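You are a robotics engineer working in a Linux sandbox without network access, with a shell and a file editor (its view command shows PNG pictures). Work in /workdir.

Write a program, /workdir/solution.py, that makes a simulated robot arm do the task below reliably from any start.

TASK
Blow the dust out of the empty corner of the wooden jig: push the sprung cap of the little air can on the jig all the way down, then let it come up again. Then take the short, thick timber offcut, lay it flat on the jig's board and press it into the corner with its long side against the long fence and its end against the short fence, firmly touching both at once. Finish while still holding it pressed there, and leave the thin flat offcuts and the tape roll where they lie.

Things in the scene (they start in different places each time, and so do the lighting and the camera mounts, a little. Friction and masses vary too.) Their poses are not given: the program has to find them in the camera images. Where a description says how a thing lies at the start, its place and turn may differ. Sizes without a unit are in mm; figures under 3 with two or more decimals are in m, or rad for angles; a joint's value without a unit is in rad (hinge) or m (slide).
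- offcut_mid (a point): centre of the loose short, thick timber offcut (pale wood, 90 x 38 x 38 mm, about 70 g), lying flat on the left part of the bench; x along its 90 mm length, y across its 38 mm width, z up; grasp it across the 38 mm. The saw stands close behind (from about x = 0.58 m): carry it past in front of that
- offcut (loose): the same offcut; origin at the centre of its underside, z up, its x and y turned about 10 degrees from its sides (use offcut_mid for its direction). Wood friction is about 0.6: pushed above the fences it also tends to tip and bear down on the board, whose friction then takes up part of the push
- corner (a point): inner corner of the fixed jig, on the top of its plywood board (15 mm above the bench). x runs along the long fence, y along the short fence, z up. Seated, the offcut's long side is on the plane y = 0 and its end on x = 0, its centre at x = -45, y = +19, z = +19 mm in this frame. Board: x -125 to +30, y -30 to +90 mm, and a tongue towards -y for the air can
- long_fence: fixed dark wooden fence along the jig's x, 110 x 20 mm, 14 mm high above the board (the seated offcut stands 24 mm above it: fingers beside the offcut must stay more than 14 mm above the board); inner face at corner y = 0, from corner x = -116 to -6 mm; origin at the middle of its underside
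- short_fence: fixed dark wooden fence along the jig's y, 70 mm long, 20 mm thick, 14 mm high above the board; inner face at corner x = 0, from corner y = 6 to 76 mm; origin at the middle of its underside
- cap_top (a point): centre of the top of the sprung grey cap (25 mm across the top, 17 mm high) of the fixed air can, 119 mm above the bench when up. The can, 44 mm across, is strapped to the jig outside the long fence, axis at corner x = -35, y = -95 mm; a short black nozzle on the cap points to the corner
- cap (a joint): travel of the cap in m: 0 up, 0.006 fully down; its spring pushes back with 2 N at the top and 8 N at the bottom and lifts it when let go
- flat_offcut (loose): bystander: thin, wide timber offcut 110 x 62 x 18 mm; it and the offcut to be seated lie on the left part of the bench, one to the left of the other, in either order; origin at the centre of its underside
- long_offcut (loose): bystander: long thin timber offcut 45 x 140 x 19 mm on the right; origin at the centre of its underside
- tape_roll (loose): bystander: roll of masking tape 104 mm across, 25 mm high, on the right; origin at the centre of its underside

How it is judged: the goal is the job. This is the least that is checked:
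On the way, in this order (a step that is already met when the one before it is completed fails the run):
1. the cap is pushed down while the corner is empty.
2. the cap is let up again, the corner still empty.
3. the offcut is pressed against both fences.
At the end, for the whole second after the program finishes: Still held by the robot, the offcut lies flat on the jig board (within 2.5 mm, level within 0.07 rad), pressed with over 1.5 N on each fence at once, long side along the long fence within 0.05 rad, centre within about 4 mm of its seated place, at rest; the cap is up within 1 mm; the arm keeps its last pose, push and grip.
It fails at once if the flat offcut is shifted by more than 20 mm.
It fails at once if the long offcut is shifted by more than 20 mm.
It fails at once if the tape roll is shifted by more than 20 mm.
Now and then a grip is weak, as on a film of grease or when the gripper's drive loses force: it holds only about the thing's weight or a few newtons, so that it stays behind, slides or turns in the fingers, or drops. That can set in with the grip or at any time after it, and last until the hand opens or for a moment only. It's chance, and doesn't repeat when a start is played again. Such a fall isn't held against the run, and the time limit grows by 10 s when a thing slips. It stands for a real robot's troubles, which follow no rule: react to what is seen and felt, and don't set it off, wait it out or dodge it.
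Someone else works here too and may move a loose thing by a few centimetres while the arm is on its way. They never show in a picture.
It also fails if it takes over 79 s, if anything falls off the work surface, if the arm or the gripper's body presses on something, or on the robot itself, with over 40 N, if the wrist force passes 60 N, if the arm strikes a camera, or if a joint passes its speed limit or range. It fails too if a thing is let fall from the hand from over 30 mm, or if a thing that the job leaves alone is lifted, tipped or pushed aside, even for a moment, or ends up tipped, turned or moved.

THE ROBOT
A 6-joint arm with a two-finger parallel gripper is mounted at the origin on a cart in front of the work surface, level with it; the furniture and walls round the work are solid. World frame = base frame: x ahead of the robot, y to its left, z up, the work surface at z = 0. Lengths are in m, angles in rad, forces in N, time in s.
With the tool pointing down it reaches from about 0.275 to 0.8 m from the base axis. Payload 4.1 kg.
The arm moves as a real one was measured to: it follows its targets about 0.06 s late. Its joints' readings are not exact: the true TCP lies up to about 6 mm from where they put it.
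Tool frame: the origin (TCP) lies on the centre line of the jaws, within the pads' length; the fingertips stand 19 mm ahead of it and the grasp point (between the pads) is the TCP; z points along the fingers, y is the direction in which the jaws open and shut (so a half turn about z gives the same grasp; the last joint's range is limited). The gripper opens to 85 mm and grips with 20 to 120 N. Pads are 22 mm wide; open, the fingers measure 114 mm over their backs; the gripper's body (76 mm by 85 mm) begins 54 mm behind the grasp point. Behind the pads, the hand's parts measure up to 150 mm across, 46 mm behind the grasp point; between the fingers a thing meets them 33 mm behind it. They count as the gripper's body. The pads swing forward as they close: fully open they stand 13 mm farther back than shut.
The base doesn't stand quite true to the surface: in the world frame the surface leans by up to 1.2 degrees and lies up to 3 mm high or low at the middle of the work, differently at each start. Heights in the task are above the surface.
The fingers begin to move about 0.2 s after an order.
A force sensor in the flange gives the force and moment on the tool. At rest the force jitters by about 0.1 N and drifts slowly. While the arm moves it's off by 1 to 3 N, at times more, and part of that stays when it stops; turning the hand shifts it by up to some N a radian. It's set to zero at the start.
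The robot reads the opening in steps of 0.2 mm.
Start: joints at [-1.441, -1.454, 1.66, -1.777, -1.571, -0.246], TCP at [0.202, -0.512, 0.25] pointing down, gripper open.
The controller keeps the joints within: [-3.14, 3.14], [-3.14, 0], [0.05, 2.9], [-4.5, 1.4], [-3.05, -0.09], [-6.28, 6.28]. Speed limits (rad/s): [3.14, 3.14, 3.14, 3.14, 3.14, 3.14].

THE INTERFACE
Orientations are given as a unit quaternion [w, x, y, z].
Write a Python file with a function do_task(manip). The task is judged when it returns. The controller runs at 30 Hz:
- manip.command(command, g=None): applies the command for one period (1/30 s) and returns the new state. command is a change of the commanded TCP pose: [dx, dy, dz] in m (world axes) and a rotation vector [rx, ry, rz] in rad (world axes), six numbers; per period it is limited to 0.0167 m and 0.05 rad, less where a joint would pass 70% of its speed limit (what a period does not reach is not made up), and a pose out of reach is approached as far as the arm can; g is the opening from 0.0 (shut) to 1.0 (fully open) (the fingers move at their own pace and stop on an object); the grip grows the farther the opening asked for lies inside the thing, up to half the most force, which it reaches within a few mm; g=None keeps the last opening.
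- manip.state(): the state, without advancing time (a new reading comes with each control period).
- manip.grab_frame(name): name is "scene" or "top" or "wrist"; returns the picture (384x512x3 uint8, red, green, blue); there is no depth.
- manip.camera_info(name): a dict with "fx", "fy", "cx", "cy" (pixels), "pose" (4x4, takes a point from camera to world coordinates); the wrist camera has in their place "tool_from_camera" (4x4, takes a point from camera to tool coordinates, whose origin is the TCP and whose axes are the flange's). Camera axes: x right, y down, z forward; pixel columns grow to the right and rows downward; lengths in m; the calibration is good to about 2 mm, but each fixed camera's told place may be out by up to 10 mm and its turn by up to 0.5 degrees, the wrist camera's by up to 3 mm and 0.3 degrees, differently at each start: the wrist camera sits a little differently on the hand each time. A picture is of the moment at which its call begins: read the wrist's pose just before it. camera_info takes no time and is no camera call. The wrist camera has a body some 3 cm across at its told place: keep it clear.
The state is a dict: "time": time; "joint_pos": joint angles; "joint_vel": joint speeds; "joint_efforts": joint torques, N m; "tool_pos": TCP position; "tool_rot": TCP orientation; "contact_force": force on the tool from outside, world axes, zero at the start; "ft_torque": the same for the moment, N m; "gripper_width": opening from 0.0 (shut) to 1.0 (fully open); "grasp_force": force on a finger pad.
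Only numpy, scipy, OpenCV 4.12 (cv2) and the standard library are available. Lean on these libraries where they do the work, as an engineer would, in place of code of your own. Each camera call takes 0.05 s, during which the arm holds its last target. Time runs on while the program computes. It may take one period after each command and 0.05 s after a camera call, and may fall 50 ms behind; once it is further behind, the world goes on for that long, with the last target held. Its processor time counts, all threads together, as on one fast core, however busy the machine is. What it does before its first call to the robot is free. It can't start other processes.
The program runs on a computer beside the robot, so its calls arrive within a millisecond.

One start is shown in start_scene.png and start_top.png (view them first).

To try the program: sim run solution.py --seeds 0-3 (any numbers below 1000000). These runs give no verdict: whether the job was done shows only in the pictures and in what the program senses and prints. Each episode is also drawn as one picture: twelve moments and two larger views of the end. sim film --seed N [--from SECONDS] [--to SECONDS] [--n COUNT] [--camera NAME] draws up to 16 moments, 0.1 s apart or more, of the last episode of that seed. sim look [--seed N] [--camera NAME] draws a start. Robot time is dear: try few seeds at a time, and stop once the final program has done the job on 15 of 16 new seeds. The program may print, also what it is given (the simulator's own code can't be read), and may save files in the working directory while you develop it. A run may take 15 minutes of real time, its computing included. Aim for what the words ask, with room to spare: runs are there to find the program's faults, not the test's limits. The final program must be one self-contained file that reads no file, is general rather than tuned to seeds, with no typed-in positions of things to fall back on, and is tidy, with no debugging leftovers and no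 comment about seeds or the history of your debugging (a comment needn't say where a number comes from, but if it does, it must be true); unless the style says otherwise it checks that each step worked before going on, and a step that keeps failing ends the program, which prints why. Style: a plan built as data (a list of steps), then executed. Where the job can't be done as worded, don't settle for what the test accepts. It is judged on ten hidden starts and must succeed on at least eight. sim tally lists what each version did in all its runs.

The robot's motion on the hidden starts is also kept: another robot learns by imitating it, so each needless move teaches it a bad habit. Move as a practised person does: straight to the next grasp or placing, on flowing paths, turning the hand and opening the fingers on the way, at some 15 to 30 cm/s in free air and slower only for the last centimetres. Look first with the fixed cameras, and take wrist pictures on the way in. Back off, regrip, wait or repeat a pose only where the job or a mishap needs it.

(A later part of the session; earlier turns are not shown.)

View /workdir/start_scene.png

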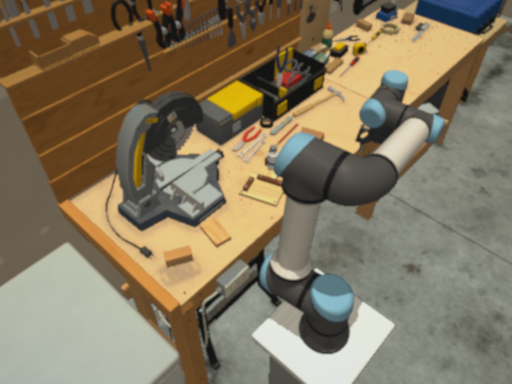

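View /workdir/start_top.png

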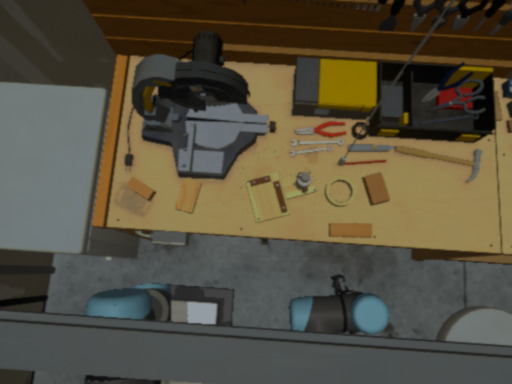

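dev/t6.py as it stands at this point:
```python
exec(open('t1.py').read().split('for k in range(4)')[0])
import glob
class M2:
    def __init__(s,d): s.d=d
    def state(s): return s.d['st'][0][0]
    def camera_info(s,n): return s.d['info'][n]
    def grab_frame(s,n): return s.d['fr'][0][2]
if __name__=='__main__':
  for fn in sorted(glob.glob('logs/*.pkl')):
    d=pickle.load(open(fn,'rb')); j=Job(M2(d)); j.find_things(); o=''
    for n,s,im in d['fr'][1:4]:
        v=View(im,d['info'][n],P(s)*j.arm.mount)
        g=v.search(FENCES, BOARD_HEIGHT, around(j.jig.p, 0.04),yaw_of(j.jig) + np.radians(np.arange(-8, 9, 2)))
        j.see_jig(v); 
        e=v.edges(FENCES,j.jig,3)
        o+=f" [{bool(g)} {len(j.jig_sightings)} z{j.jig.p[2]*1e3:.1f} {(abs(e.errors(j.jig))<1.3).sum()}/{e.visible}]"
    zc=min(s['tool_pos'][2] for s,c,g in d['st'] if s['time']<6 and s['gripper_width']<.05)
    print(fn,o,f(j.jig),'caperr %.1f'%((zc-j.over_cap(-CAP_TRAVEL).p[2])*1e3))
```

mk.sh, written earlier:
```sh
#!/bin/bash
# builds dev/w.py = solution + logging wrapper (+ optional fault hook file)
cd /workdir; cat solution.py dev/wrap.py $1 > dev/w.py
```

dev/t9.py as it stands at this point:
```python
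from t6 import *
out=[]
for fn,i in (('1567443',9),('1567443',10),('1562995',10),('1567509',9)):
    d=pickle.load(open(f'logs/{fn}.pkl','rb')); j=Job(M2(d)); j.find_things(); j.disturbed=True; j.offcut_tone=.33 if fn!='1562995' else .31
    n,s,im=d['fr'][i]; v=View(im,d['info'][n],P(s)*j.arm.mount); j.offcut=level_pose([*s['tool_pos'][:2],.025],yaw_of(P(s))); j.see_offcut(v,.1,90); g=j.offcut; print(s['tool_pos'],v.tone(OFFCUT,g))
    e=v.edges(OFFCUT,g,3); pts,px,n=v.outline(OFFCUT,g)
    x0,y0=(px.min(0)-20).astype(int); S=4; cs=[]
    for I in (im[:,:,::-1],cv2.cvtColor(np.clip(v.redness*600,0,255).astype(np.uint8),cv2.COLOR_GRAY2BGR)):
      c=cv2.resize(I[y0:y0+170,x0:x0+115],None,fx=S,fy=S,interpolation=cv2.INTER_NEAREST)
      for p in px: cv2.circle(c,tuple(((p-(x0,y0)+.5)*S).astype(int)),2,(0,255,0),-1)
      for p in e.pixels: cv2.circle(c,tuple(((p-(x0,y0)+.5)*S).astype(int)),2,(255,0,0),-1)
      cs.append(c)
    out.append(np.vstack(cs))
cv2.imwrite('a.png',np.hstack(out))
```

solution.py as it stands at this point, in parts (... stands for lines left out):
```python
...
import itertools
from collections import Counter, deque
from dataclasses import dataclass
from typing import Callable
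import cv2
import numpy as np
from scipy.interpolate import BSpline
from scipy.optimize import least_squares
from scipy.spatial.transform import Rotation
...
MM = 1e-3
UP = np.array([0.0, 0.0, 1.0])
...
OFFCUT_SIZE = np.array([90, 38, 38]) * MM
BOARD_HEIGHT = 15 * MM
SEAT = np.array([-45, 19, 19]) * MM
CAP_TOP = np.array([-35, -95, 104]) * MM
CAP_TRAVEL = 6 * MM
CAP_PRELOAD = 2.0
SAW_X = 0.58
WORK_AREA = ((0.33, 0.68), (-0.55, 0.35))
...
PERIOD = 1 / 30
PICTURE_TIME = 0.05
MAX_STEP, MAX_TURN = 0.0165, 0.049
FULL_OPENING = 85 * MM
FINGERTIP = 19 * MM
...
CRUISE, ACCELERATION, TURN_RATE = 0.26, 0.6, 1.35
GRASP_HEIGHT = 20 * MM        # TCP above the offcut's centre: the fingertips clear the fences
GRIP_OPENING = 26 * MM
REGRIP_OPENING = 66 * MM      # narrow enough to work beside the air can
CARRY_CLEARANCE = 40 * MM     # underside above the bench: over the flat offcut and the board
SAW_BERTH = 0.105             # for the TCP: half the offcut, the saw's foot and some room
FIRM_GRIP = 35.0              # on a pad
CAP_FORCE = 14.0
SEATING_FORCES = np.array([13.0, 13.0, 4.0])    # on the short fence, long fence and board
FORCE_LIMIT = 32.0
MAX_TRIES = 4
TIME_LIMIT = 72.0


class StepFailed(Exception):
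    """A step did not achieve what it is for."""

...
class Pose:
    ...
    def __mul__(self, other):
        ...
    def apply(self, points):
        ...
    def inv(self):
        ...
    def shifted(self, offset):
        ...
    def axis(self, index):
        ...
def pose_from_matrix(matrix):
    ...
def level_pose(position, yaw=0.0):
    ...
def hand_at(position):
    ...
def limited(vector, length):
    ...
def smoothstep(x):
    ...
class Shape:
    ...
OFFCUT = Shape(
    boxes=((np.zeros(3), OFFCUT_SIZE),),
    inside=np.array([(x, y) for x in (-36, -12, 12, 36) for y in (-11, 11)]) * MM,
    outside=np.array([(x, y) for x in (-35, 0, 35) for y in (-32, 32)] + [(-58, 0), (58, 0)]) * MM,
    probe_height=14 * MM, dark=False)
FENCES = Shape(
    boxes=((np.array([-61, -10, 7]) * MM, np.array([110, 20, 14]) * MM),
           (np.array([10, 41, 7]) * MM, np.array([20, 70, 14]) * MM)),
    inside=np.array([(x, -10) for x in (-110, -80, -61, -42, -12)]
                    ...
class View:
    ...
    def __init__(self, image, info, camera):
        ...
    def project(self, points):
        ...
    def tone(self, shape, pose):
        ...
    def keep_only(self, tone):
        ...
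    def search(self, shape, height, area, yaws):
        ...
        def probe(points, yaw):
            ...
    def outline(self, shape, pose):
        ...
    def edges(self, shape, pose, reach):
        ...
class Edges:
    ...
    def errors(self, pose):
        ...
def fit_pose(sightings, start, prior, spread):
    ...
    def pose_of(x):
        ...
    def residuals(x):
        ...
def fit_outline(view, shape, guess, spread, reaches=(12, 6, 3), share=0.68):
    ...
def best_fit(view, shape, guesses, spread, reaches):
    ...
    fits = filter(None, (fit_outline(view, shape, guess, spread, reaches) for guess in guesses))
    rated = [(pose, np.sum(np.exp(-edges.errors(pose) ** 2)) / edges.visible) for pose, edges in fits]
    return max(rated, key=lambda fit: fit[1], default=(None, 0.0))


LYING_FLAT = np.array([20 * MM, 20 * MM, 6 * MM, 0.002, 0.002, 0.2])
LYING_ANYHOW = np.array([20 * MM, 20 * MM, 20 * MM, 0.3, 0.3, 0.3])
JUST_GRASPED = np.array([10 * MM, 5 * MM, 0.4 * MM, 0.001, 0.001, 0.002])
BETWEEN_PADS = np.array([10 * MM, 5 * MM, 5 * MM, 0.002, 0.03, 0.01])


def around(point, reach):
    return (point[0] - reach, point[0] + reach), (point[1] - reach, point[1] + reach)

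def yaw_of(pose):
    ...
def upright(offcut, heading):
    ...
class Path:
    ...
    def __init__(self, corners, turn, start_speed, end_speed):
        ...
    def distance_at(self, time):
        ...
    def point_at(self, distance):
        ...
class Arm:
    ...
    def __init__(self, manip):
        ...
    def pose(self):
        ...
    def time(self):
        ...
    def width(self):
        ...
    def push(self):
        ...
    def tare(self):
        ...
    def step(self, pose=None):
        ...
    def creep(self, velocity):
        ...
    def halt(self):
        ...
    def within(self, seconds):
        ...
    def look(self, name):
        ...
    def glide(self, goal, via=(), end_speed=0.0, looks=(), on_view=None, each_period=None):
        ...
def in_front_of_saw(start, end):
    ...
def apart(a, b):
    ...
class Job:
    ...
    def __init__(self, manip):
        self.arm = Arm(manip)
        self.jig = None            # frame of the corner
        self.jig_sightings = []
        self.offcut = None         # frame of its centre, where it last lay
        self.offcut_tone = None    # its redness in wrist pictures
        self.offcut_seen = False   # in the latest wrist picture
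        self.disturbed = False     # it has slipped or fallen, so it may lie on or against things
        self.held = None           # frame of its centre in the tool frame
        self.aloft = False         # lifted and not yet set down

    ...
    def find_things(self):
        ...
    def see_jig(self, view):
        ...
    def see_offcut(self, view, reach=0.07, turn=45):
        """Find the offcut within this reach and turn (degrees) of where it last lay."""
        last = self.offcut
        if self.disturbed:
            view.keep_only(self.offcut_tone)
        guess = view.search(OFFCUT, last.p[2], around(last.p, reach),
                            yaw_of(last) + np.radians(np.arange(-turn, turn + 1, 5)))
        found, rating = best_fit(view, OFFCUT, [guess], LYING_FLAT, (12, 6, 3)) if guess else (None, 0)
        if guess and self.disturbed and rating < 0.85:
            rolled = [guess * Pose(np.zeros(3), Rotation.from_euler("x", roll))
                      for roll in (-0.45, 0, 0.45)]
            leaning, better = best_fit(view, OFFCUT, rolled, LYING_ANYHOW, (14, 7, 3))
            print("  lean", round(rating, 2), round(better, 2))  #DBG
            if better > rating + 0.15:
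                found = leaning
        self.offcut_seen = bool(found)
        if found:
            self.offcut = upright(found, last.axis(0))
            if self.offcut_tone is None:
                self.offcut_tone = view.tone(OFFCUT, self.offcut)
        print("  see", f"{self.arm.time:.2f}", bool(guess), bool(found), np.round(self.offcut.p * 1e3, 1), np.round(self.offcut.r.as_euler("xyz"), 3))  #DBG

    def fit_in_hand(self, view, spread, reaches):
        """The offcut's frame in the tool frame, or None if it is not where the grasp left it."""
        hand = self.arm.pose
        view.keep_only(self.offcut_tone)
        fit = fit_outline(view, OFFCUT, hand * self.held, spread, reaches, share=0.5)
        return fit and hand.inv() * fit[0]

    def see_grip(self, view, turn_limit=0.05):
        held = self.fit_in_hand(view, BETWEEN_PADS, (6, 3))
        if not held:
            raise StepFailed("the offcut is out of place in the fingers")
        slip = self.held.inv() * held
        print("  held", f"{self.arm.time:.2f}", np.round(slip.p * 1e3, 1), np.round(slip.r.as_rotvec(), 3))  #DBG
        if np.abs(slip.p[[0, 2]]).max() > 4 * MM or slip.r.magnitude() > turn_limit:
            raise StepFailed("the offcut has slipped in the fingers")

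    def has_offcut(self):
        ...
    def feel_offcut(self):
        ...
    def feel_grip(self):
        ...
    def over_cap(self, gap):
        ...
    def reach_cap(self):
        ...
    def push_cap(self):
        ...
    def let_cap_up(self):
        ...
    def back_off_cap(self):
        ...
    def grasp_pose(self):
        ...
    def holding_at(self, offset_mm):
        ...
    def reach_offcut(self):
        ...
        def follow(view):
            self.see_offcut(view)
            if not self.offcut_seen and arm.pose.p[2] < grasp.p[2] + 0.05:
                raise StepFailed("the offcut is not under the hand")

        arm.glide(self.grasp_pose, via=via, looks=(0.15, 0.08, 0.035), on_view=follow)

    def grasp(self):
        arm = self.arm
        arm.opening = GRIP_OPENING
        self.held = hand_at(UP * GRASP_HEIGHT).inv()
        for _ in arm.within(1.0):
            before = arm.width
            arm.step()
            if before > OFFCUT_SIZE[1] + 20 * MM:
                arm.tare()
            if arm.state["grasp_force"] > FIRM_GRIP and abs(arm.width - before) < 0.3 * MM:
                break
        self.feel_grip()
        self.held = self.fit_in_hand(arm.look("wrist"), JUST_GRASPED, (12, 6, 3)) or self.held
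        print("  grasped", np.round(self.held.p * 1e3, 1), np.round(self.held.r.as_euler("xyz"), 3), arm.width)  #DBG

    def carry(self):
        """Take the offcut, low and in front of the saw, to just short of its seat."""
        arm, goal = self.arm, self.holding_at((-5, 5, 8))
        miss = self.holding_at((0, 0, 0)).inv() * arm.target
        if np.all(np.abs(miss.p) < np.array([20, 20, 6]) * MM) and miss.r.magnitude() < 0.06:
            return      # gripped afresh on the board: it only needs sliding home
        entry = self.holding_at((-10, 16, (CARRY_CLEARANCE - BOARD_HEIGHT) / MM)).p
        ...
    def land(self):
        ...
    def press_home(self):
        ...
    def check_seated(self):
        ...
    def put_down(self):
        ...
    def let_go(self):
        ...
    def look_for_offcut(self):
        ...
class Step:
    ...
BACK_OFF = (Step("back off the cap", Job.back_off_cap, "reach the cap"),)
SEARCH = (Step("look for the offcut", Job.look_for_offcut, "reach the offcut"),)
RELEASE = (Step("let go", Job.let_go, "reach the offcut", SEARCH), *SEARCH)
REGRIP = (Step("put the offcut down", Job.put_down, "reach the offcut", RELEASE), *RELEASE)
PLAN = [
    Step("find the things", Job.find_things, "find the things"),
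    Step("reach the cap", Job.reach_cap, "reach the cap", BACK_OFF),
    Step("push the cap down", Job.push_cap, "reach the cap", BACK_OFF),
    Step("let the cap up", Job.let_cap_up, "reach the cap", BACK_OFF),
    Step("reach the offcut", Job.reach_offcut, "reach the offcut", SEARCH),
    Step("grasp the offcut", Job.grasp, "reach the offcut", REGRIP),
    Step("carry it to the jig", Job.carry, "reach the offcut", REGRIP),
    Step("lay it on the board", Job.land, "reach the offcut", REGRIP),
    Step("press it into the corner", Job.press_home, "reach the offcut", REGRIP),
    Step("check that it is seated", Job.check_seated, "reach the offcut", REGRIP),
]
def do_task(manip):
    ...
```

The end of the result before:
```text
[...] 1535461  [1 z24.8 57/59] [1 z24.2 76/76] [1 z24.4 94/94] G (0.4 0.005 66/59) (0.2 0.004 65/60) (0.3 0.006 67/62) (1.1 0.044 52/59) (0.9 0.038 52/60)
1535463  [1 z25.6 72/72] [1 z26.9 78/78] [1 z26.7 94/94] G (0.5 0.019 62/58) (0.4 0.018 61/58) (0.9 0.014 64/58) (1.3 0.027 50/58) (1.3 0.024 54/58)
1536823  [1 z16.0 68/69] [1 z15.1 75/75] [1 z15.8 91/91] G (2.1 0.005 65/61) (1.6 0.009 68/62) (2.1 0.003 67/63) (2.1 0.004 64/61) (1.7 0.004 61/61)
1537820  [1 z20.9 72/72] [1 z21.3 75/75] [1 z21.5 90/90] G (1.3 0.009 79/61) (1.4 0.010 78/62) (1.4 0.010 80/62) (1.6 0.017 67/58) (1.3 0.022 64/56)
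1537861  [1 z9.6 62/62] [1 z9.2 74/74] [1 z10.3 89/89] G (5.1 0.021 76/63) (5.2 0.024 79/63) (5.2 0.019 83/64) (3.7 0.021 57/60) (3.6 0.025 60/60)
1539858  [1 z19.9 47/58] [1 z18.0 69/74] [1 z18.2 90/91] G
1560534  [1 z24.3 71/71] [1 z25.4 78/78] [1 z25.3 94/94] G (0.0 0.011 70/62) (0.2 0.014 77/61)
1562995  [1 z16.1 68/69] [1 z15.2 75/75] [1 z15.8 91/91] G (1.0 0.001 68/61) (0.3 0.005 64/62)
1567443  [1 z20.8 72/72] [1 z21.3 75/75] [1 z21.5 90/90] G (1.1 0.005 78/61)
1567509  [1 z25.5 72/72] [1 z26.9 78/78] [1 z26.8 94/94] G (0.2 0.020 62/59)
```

```bash
cd /workdir; python3 - <<'E'
s=open('solution.py').read()
def rep(a,b):
    global s
    assert a in s,a
    s=s.replace(a,b)
rep("if better > rating + 0.15:","if better > rating + 0.1 and upright(leaning, guess.axis(0)).axis(2)[2] < np.cos(0.1):")
a=s.index("JUST_GRASPED = "); s=s[:a]+s[s.index("\n",a)+1:]
rep("def fit_in_hand(self, view, spread, reaches):","def fit_in_hand(self, view, reaches):")
rep("hand * self.held, spread, reaches","hand * self.held_seen, BETWEEN_PADS, reaches")
rep("self.fit_in_hand(view, BETWEEN_PADS, (6, 3))","self.fit_in_hand(view, (6, 3))")
rep("slip = self.held.inv() * held","slip = self.held_seen.inv() * held")
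rep("        self.aloft = False         #","        self.held_seen = None      # the same as the camera saw it, to tell slips by\n        self.aloft = False         #")
a=s.index("    def grasp(self):"); b=s.index('        print("  grasped"')
s=s[:a]+'''    def grasp(self):
        arm, widths = self.arm, []
        arm.opening = GRIP_OPENING
        self.held = self.held_seen = hand_at(UP * GRASP_HEIGHT).inv()
        for _ in arm.within(1.0):
            arm.step()
            widths.append(arm.width)
            if arm.width > REGRIP_OPENING - 8 * MM:
                arm.tare()
            elif np.ptp(widths[-2 if arm.state["grasp_force"] > FIRM_GRIP else -5:]) < 0.3 * MM:
                break
        self.feel_grip()
        seen = self.held_seen = self.fit_in_hand(arm.look("wrist"), (12, 6, 3)) or self.held
        # Unless it is clearly otherwise, the offcut sits square and as deep as was intended.
        square = (self.held.inv() * seen).r.magnitude() < 0.06
        self.held = Pose(np.r_[seen.p[:2], GRASP_HEIGHT], self.held.r) if square else seen
'''+s[b:]
rep('np.round(self.held.p * 1e3, 1), np.round(self.held.r.as_euler("xyz"), 3), arm.width)','np.round(seen.p * 1e3, 1), np.round(seen.r.as_euler("xyz"), 3))')
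rep("MAX_TRIES = 4","MAX_TRIES = 6")
open('solution.py','w').write(s)
E
(cat dev/hook.py; echo "TRIGGER=lambda j: (j.jig.inv()*j.arm.pose).p[1]<0.175") > dev/hA.py
cat > dev/hC.py <<'E'

_sg=Job.see_grip; _n=[0]
def _s(s,v,**k):
    _n[0]+=1
    if _n[0]==1: raise StepFailed('FAKE slip')
    _sg(s,v,**k)
Job.see_grip=_s
E
dev/mk.sh dev/hA.py; sim run dev/w.py --seeds 12,13,14 | grep -v " ok \|drawn\|held [0-9]"; dev/mk.sh dev/hC.py; sim run dev/w.py --seeds 15
```

```text
seed 12: ran (17.78 s)
  peaks (forces smoothed over 0.04 s; joint_speed as a share of its limit): {'wrist_N': 18.11, 'joint_speed': 0.56}
  printed:
      cap 6.4 0.7 14.3 [  5.1  -4.3 -13.9] 3
      follow [6.1 5.3 3.9]
      see 5.93 True True [581.7 138.   19.6] [ 0.    -0.    -1.326]
      see 6.25 True True [581.8 136.9  20.6] [ 0.    -0.    -1.329]
      see 6.50 True True [582.  136.9  20. ] [ 0.    -0.    -1.331]
      grasped [-0.3  0.3 21.6] [-3.141e+00  2.600e-02 -2.000e-03]
    9.6 s: could not carry it to the jig: the offcut is not in the fingers
      see 10.57 True True [ 493.9 -163.1   21.7] [-0.    -0.     0.023]
      see 10.95 True True [ 494.2 -162.9   21.6] [-0.    -0.     0.022]
      see 11.20 True True [ 494.7 -163.1   21.4] [-0.    -0.     0.017]
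      grasped [ 0.2  0.4 21. ] [ 3.141e+00  3.700e-02 -3.000e-03]
      end 15.35 [12.4 12.2  5.4] [ 1.47  2.77 -1.19]
    15.4 s: the offcut is held pressed into the corner
    after 1s: dF [0. 0. 0.]
    /workdir/dev/logs/1589213.pkl
seed 13: ran (17.93 s)
  peaks (forces smoothed over 0.04 s; joint_speed as a share of its limit): {'wrist_N': 17.84, 'joint_speed': 0.54}; upsets: ['offcut was moved 32 mm at 5.5 s']
  printed:
      cap 5.9 0.0 14.1 [  4.7  -5.9 -14.1] 3
      follow [6.1 4.2 4. ]
      see 6.13 True True [514.2 118.6  21.4] [-0.    -0.    -1.429]
      see 6.48 True True [514.7 118.2  21.6] [-0.    -0.    -1.429]
      see 6.73 True True [515.2 118.2  22. ] [-0.    -0.    -1.429]
      grasped [ 0.   2.1 21.6] [ 3.141  0.019 -0.004]
    10.0 s: could not carry it to the jig: the offcut is not in the fingers
      see 10.93 True True [ 467.7 -244.7   19.5] [ 0.001 -0.     0.059]
      see 11.32 True True [ 468.  -244.9   20.1] [ 0.    -0.     0.061]
      see 11.57 True True [ 468.5 -245.1   20.6] [ 0.   -0.    0.06]
      grasped [ 0.1  2.  20.8] [ 3.142e+00  1.000e-03 -3.000e-03]
      end 15.50 [12.2 12.3  5.4] [ 1.22  2.04 -1.17]
    15.6 s: the offcut is held pressed into the corner
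    after 1s: dF [-0.2 -0.1  0.3]
    /workdir/dev/logs/1589661.pkl
seed 14: ran (18.15 s)
  peaks (forces smoothed over 0.04 s; joint_speed as a share of its limit): {'wrist_N': 17.66, 'joint_speed': 0.31}
  printed:
      cap 5.8 1.2 14.0 [  5.   -3.9 -13.7] 3
      follow [5.7 4.6 3.5]
      see 5.93 True True [445.6 -41.6  17.9] [-0.    -0.     0.533]
      see 6.35 True True [446.  -41.9  17.3] [ 0.    -0.     0.533]
      see 6.60 True True [446.6 -42.1  17.6] [-0.    -0.     0.533]
      grasped [-0.3  1.5 22.4] [ 3.141  0.041 -0.01 ]
    8.8 s: could not carry it to the jig: the offcut has slipped in the fingers
      lean 0.69 0.87
      see 10.83 True True [ 478.1 -216.7   15. ] [ 0.001 -0.     0.39 ]
      see 11.35 True True [ 480.3 -218.3   20. ] [-0.001 -0.     0.386]
      see 11.60 True True [ 480.7 -218.5   19.7] [-0.    -0.     0.388]
      grasped [-0.6  1.7 23.5] [ 3.141  0.074 -0.017]
      end 15.72 [12.4 12.   6. ] [0.52 2.4  0.17]
    15.8 s: the offcut is held pressed into the corner
    after 1s: dF [-0.   0.1  0. ]
    /workdir/dev/logs/1589022.pkl
3 run
seed 15: ran (16.63 s)
  peaks (forces smoothed over 0.04 s; joint_speed as a share of its limit): {'wrist_N': 17.95, 'joint_speed': 0.49}
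  printed:
    0.00 ok find the things
    2.17 ok reach the cap
      cap 6.3 1.0 15.4 [  4.3  -5.5 -13.9] 3
    3.30 ok push the cap down
      follow [6.  5.  3.1]
    3.57 ok let the cap up
      see 4.93 True True [459.3 -42.1  18.5] [ 0.001 -0.    -0.378]
      see 5.38 True True [460.5 -45.8  17.8] [ 0.    -0.    -0.358]
      see 5.63 True True [461.1 -47.3  18.5] [ 0.     0.    -0.358]
    6.12 ok reach the offcut
      grasped [ 0.9 -2.3 17.4] [-3.141e+00 -1.000e-03  2.000e-03]
    6.72 ok grasp the offcut
    7.2 s: could not carry it to the jig: FAKE slip
    9.38 ok put the offcut down
      letgo [-0.1 -0.3  2.4]
    9.78 ok let go
    9.78 ok look for the offcut
    10.07 ok reach the offcut
      grasped [-0.  -2.2 20.6] [-3.141e+00  0.000e+00  1.000e-03]
    10.53 ok grasp the offcut
      held 11.08 [ 0.2  0.  -0.3] [ 0.    -0.008 -0.   ]
      held 11.47 [ 0.1  0.1 -0.1] [ 0.    -0.    -0.001]
      held 11.92 [ 0.1 -0.1 -0.5] [ 0.    -0.009  0.002]
    12.27 ok carry it to the jig
    12.63 ok lay it on the board
      end 14.20 [12.3 12.5  4.9] [ 1.18  5.12 -4.17]
    14.20 ok press it into the corner
      held 14.20 [-1.1  0.2 -0.3] [-0.    0.02  0.  ]
    14.28 ok check that it is seated
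    14.3 s: the offcut is held pressed into the corner
    after 1s: dF [0.1 0.  0. ]
    /workdir/dev/logs/1594963.pkl
seed 15 drawn, picture: /workdir/pics/film_35_15.png
1 run
```

```bash
cd /workdir/dev; cat > t11.py <<'E'
from t6 import *
out=[]
for fn,idx in (('1589022',(0,2,3,-2)),('1589213',(0,))):
    d=pickle.load(open(f'logs/{fn}.pkl','rb')); j=Job(M2(d)); F=[f for f in d['fr'] if f[0]=='wrist' and .4<f[1]['gripper_width']<.62]; print([round(f[1]['time'],2) for f in F])
    for i in idx[:3]:
        n,s,im=F[i]; v=View(im,d['info'][n],P(s)*j.arm.mount); g0=g=P(s)*hand_at(UP*.02); t=v.tone(OFFCUT,g); v.keep_only(t)
        for r in (12,6,3):
            e=v.edges(OFFCUT,g,r); g=fit_pose([e],g,g0,BETWEEN_PADS)
        print(t,f(g0.inv()*g))
        pts,px,n=v.outline(OFFCUT,g); x0,y0=200,120; S=3; cs=[]
        for I in (im[:,:,::-1],cv2.cvtColor(np.clip(v.redness*600,0,255).astype(np.uint8),cv2.COLOR_GRAY2BGR)):
          c=cv2.resize(I[y0:y0+240,x0:x0+160],None,fx=S,fy=S,interpolation=cv2.INTER_NEAREST)
          for p in px: cv2.circle(c,tuple(((p-(x0,y0)+.5)*S).astype(int)),2,(0,255,0),-1)
          for p in e.pixels: cv2.circle(c,tuple(((p-(x0,y0)+.5)*S).astype(int)),2,(255,0,0),-1)
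          cs.append(c)
        out.append(np.vstack(cs))
cv2.imwrite('a.png',np.hstack(out))
for fn in ('1594963','1537861','1589022','1496738','1589661'):
    d=pickle.load(open(f'logs/{fn}.pkl','rb')); j=Job(M2(d)); j.find_things(); print(fn)
    T=[s['time'] for s,c,g in d['st']]
    for n,s,im in d['fr'][1:4]: j.see_jig(View(im,d['info'][n],P(s)*j.arm.mount))
    print('  joint',f(j.jig))
    for n,s,im in d['fr'][1:]:
        v=View(im,d['info'][n],P(s)*j.arm.mount); r=fit_outline(v,FENCES,j.jig,LYING_FLAT,share=.4)
        k=np.searchsorted(T,s['time']-1e-3); k=min(k,len(T)-1); vel=(d['st'][k][0]['tool_pos']-d['st'][k-1][0]['tool_pos'])/(T[k]-T[k-1])
        if r: print('  ',round(s['time'],2),np.round(vel*1e3),f(j.jig.inv()*r[0]),(abs(r[1].errors(r[0]))<1.5).sum(),r[1].visible)
E
sed -i 's/precision=3/precision=1/' t1.py; python3 t11.py
```

View /workdir/dev/a.png

```text
[7.68, 8.13, 8.75, 12.55, 12.7, 13.15, 13.47, 15.72, 16.8]
0.31769162 [-0.2 -1.4 -3.3] [-0.02, -2.03, 0.51]
0.31930286 [-0.7 -1.8 -4.9] [-0.05, -4.33, 1.01]
0.3138796 [-0.7 -1.7 -4.7] [-0.05, -4.26, 0.95]
[7.58, 8.0, 9.38, 12.15, 12.4, 12.75, 13.13, 15.35, 16.43]
0.29715696 [-0.3 -0.3 -2.1] [0.01, -1.41, 0.1]
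1594963
  joint [ 513.3 -257.2   10.3] [0.02, 0.01, -3.43]
   1.35 [179. 104. -59.] [-0.5  2.9  0.4] [0.03, -0.03, 0.66] 78 97
   1.6 [189. 123. -95.] [ 0.8  1.7 -2.5] [0.06, -0.07, 0.24] 94 106
   1.82 [ 113.   72. -110.] [ 0.4 -1.3  0.7] [0.05, -0.01, 0.11] 109 109
   4.93 [-10. 190. -12.] [ 1.5 -3.2 -2.8] [-0.01, 0.04, -0.32] 105 121
   5.38 [   5.   85. -206.] [ -1. -19. -31.] [0.01, -0.06, -6.32] 48 60
   11.47 [  -3. -277.    0.] [  4.6 -10.4  -1.5] [-0.07, 0.02, 0.73] 78 103
   11.92 [   5. -142.  -24.] [ 1.7 -5.1  0.9] [-0.01, 0.04, 0.09] 126 128
   14.2 [-1. -0. -1.] [ 1.4 -4.2  3.6] [0.0, -0.0, -0.07] 100 141
   15.28 [ 0. -0.  0.] [ 1.4 -4.2  3.6] [0.0, -0.01, -0.08] 100 140
1537861
  joint [ 518.7 -339.2    6.4] [0.02, -0.01, -3.72]
   1.28 [179.  47. -59.] [-0.2  3.2 -0.8] [0.03, -0.04, 0.44] 94 103
   1.57 [ 204.   72. -106.] [ 0.8  0.6 -1.2] [0.05, -0.06, 0.07] 106 106
   1.78 [ 119.   40. -122.] [ 0.1 -1.1  0.2] [0.04, -0.01, -0.02] 109 109
   8.12 [  31. -260.   -1.] [ 5.9 -9.5 -1.3] [-0.04, 0.03, 2.05] 72 100
   8.57 [  22. -139.  -33.] [ 1.4 -5.2  2.2] [-0.04, 0.02, -0.27] 104 130
   10.65 [-1. -1.  0.] [ 1.  -3.4  4.7] [-0.02, 0.02, -0.32] 99 137
   11.73 [0. 0. 0.] [ 1.  -3.4  4.7] [-0.02, 0.03, -0.27] 98 137
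1589022
  joint [ 579.3 -295.2   16.1] [0.05, -0.07, 22.36]
   1.98 [174.  56. -47.] [ 0.5  0.8 -1. ] [0.02, -0.03, 0.06] 110 110
   2.27 [176.  39. -67.] [ 0.1  0.2 -1. ] [0.03, -0.02, 0.02] 109 109
   2.48 [123.  30. -86.] [-0.3 -0.4 -0.4] [0.02, 0.01, -0.04] 111 111
   5.93 [-50. 196. -13.] [ 3.3 -1.8 -1.1] [-0.01, 0.02, 0.17] 46 45
   8.75 [  46. -272.   -1.] [ 2.8 -2.5 -1.3] [-0.01, 0.01, 0.37] 68 69
   10.83 [ 0.  0. 11.] [ 1.  -1.3 -0.5] [-0.0, -0.01, -0.12] 119 119
   11.35 [ -88.  165. -152.] [ 1.6 -1.5 -1.5] [-0.02, 0.03, -0.05] 124 136
   11.6 [ -23.   52. -144.] [ 2.1 -2.  -1.5] [-0.02, 0.02, 0.07] 144 147
   12.55 [-1.  1. -1.] [ 2.3 -2.3 -0.3] [-0.03, 0.06, 0.15] 96 102
   12.7 [-6.  4. 21.] [ 2.4 -2.3 -0.1] [-0.02, 0.02, 0.18] 97 102
   13.15 [ 44. -76.  33.] [ 2.  -2.3 -1.2] [-0.03, 0.03, -0.01] 142 146
   13.47 [  78. -126.   -7.] [ 1.4 -1.8 -0.4] [-0.04, 0.04, -0.08] 136 152
   15.72 [1. 0. 0.] [ 1.2 -2.1 -0.5] [-0.03, 0.06, -0.06] 112 160
   16.8 [ 0. -0.  0.] [ 1.1 -2.1 -0.5] [-0.03, 0.04, -0.16] 107 156
1496738
  joint [ 561.8 -336.2   18. ] [0.05, -0.02, -4.06]
   1.55 [185.  45. -56.] [-0.2  1.1 -0.2] [0.05, -0.04, -0.05] 108 108
   1.83 [175.  54. -79.] [-0. -0. -0.] [0.04, -0.03, 0.03] 108 108
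   2.05 [104.  30. -97.] [ 0.2 -0.8  0.4] [0.03, -0.02, 0.04] 111 111
   9.27 [  27. -120.  -41.] [ 2.4 -1.8 -1.5] [-0.03, 0.03, 0.0] 131 138
   13.58 [ 0.  0. -1.] [ 2.3 -2.1 -0.6] [-0.0, 0.0, -0.17] 101 142
   14.63 [ 0.  0. -1.] [ 2.3 -2.  -0.6] [0.01, 0.0, -0.2] 102 142
1589661
  joint [ 519.1 -350.9   15.4] [0.03, 0.03, 3.42]
   1.45 [178.  37. -51.] [-0.2  0.7 -0.3] [0.02, -0.02, -0.02] 106 106
   1.73 [152.  39. -74.] [ 0.2  0.1 -0.1] [0.02, 0.0, 0.07] 108 108
   1.98 [ 97.  23. -96.] [ 0.1 -0.7  0.6] [0.02, 0.01, -0.07] 109 109
   9.82 [ -12. -224.   -0.] [ 2.9 -1.8  1.6] [-0.02, 0.07, 0.37] 72 73
   10.93 [ 0. -0. 17.] [ 2.  -1.   1.1] [-0.01, 0.01, 0.06] 103 108
   11.32 [   7.   93. -152.] [ 2.2 -1.1  0.1] [-0.01, 0.03, 0.23] 114 117
   11.57 [   5.   25. -160.] [ 2.4 -1.7 -0.1] [-0.02, 0.09, 0.28] 130 132
   12.52 [ 0. -0.  0.] [ 2.7 -1.5  2.3] [-0.02, 0.03, 0.12] 97 101
   13.13 [ -11. -123.   20.] [ 2.2 -1.4  1. ] [-0.02, 0.14, 0.09] 142 143
   13.42 [  -4. -142.   -8.] [ 2.  -1.3  0.4] [-0.02, 0.02, 0.31] 126 131
   15.5 [ 1. -0.  0.] [ 1.6 -1.6  0.6] [0.01, -0.04, -0.01] 98 141
   16.58 [-0. -0.  0.] [ 1.6 -1.6  0.6] [0.01, -0.05, -0.04] 100 140
```

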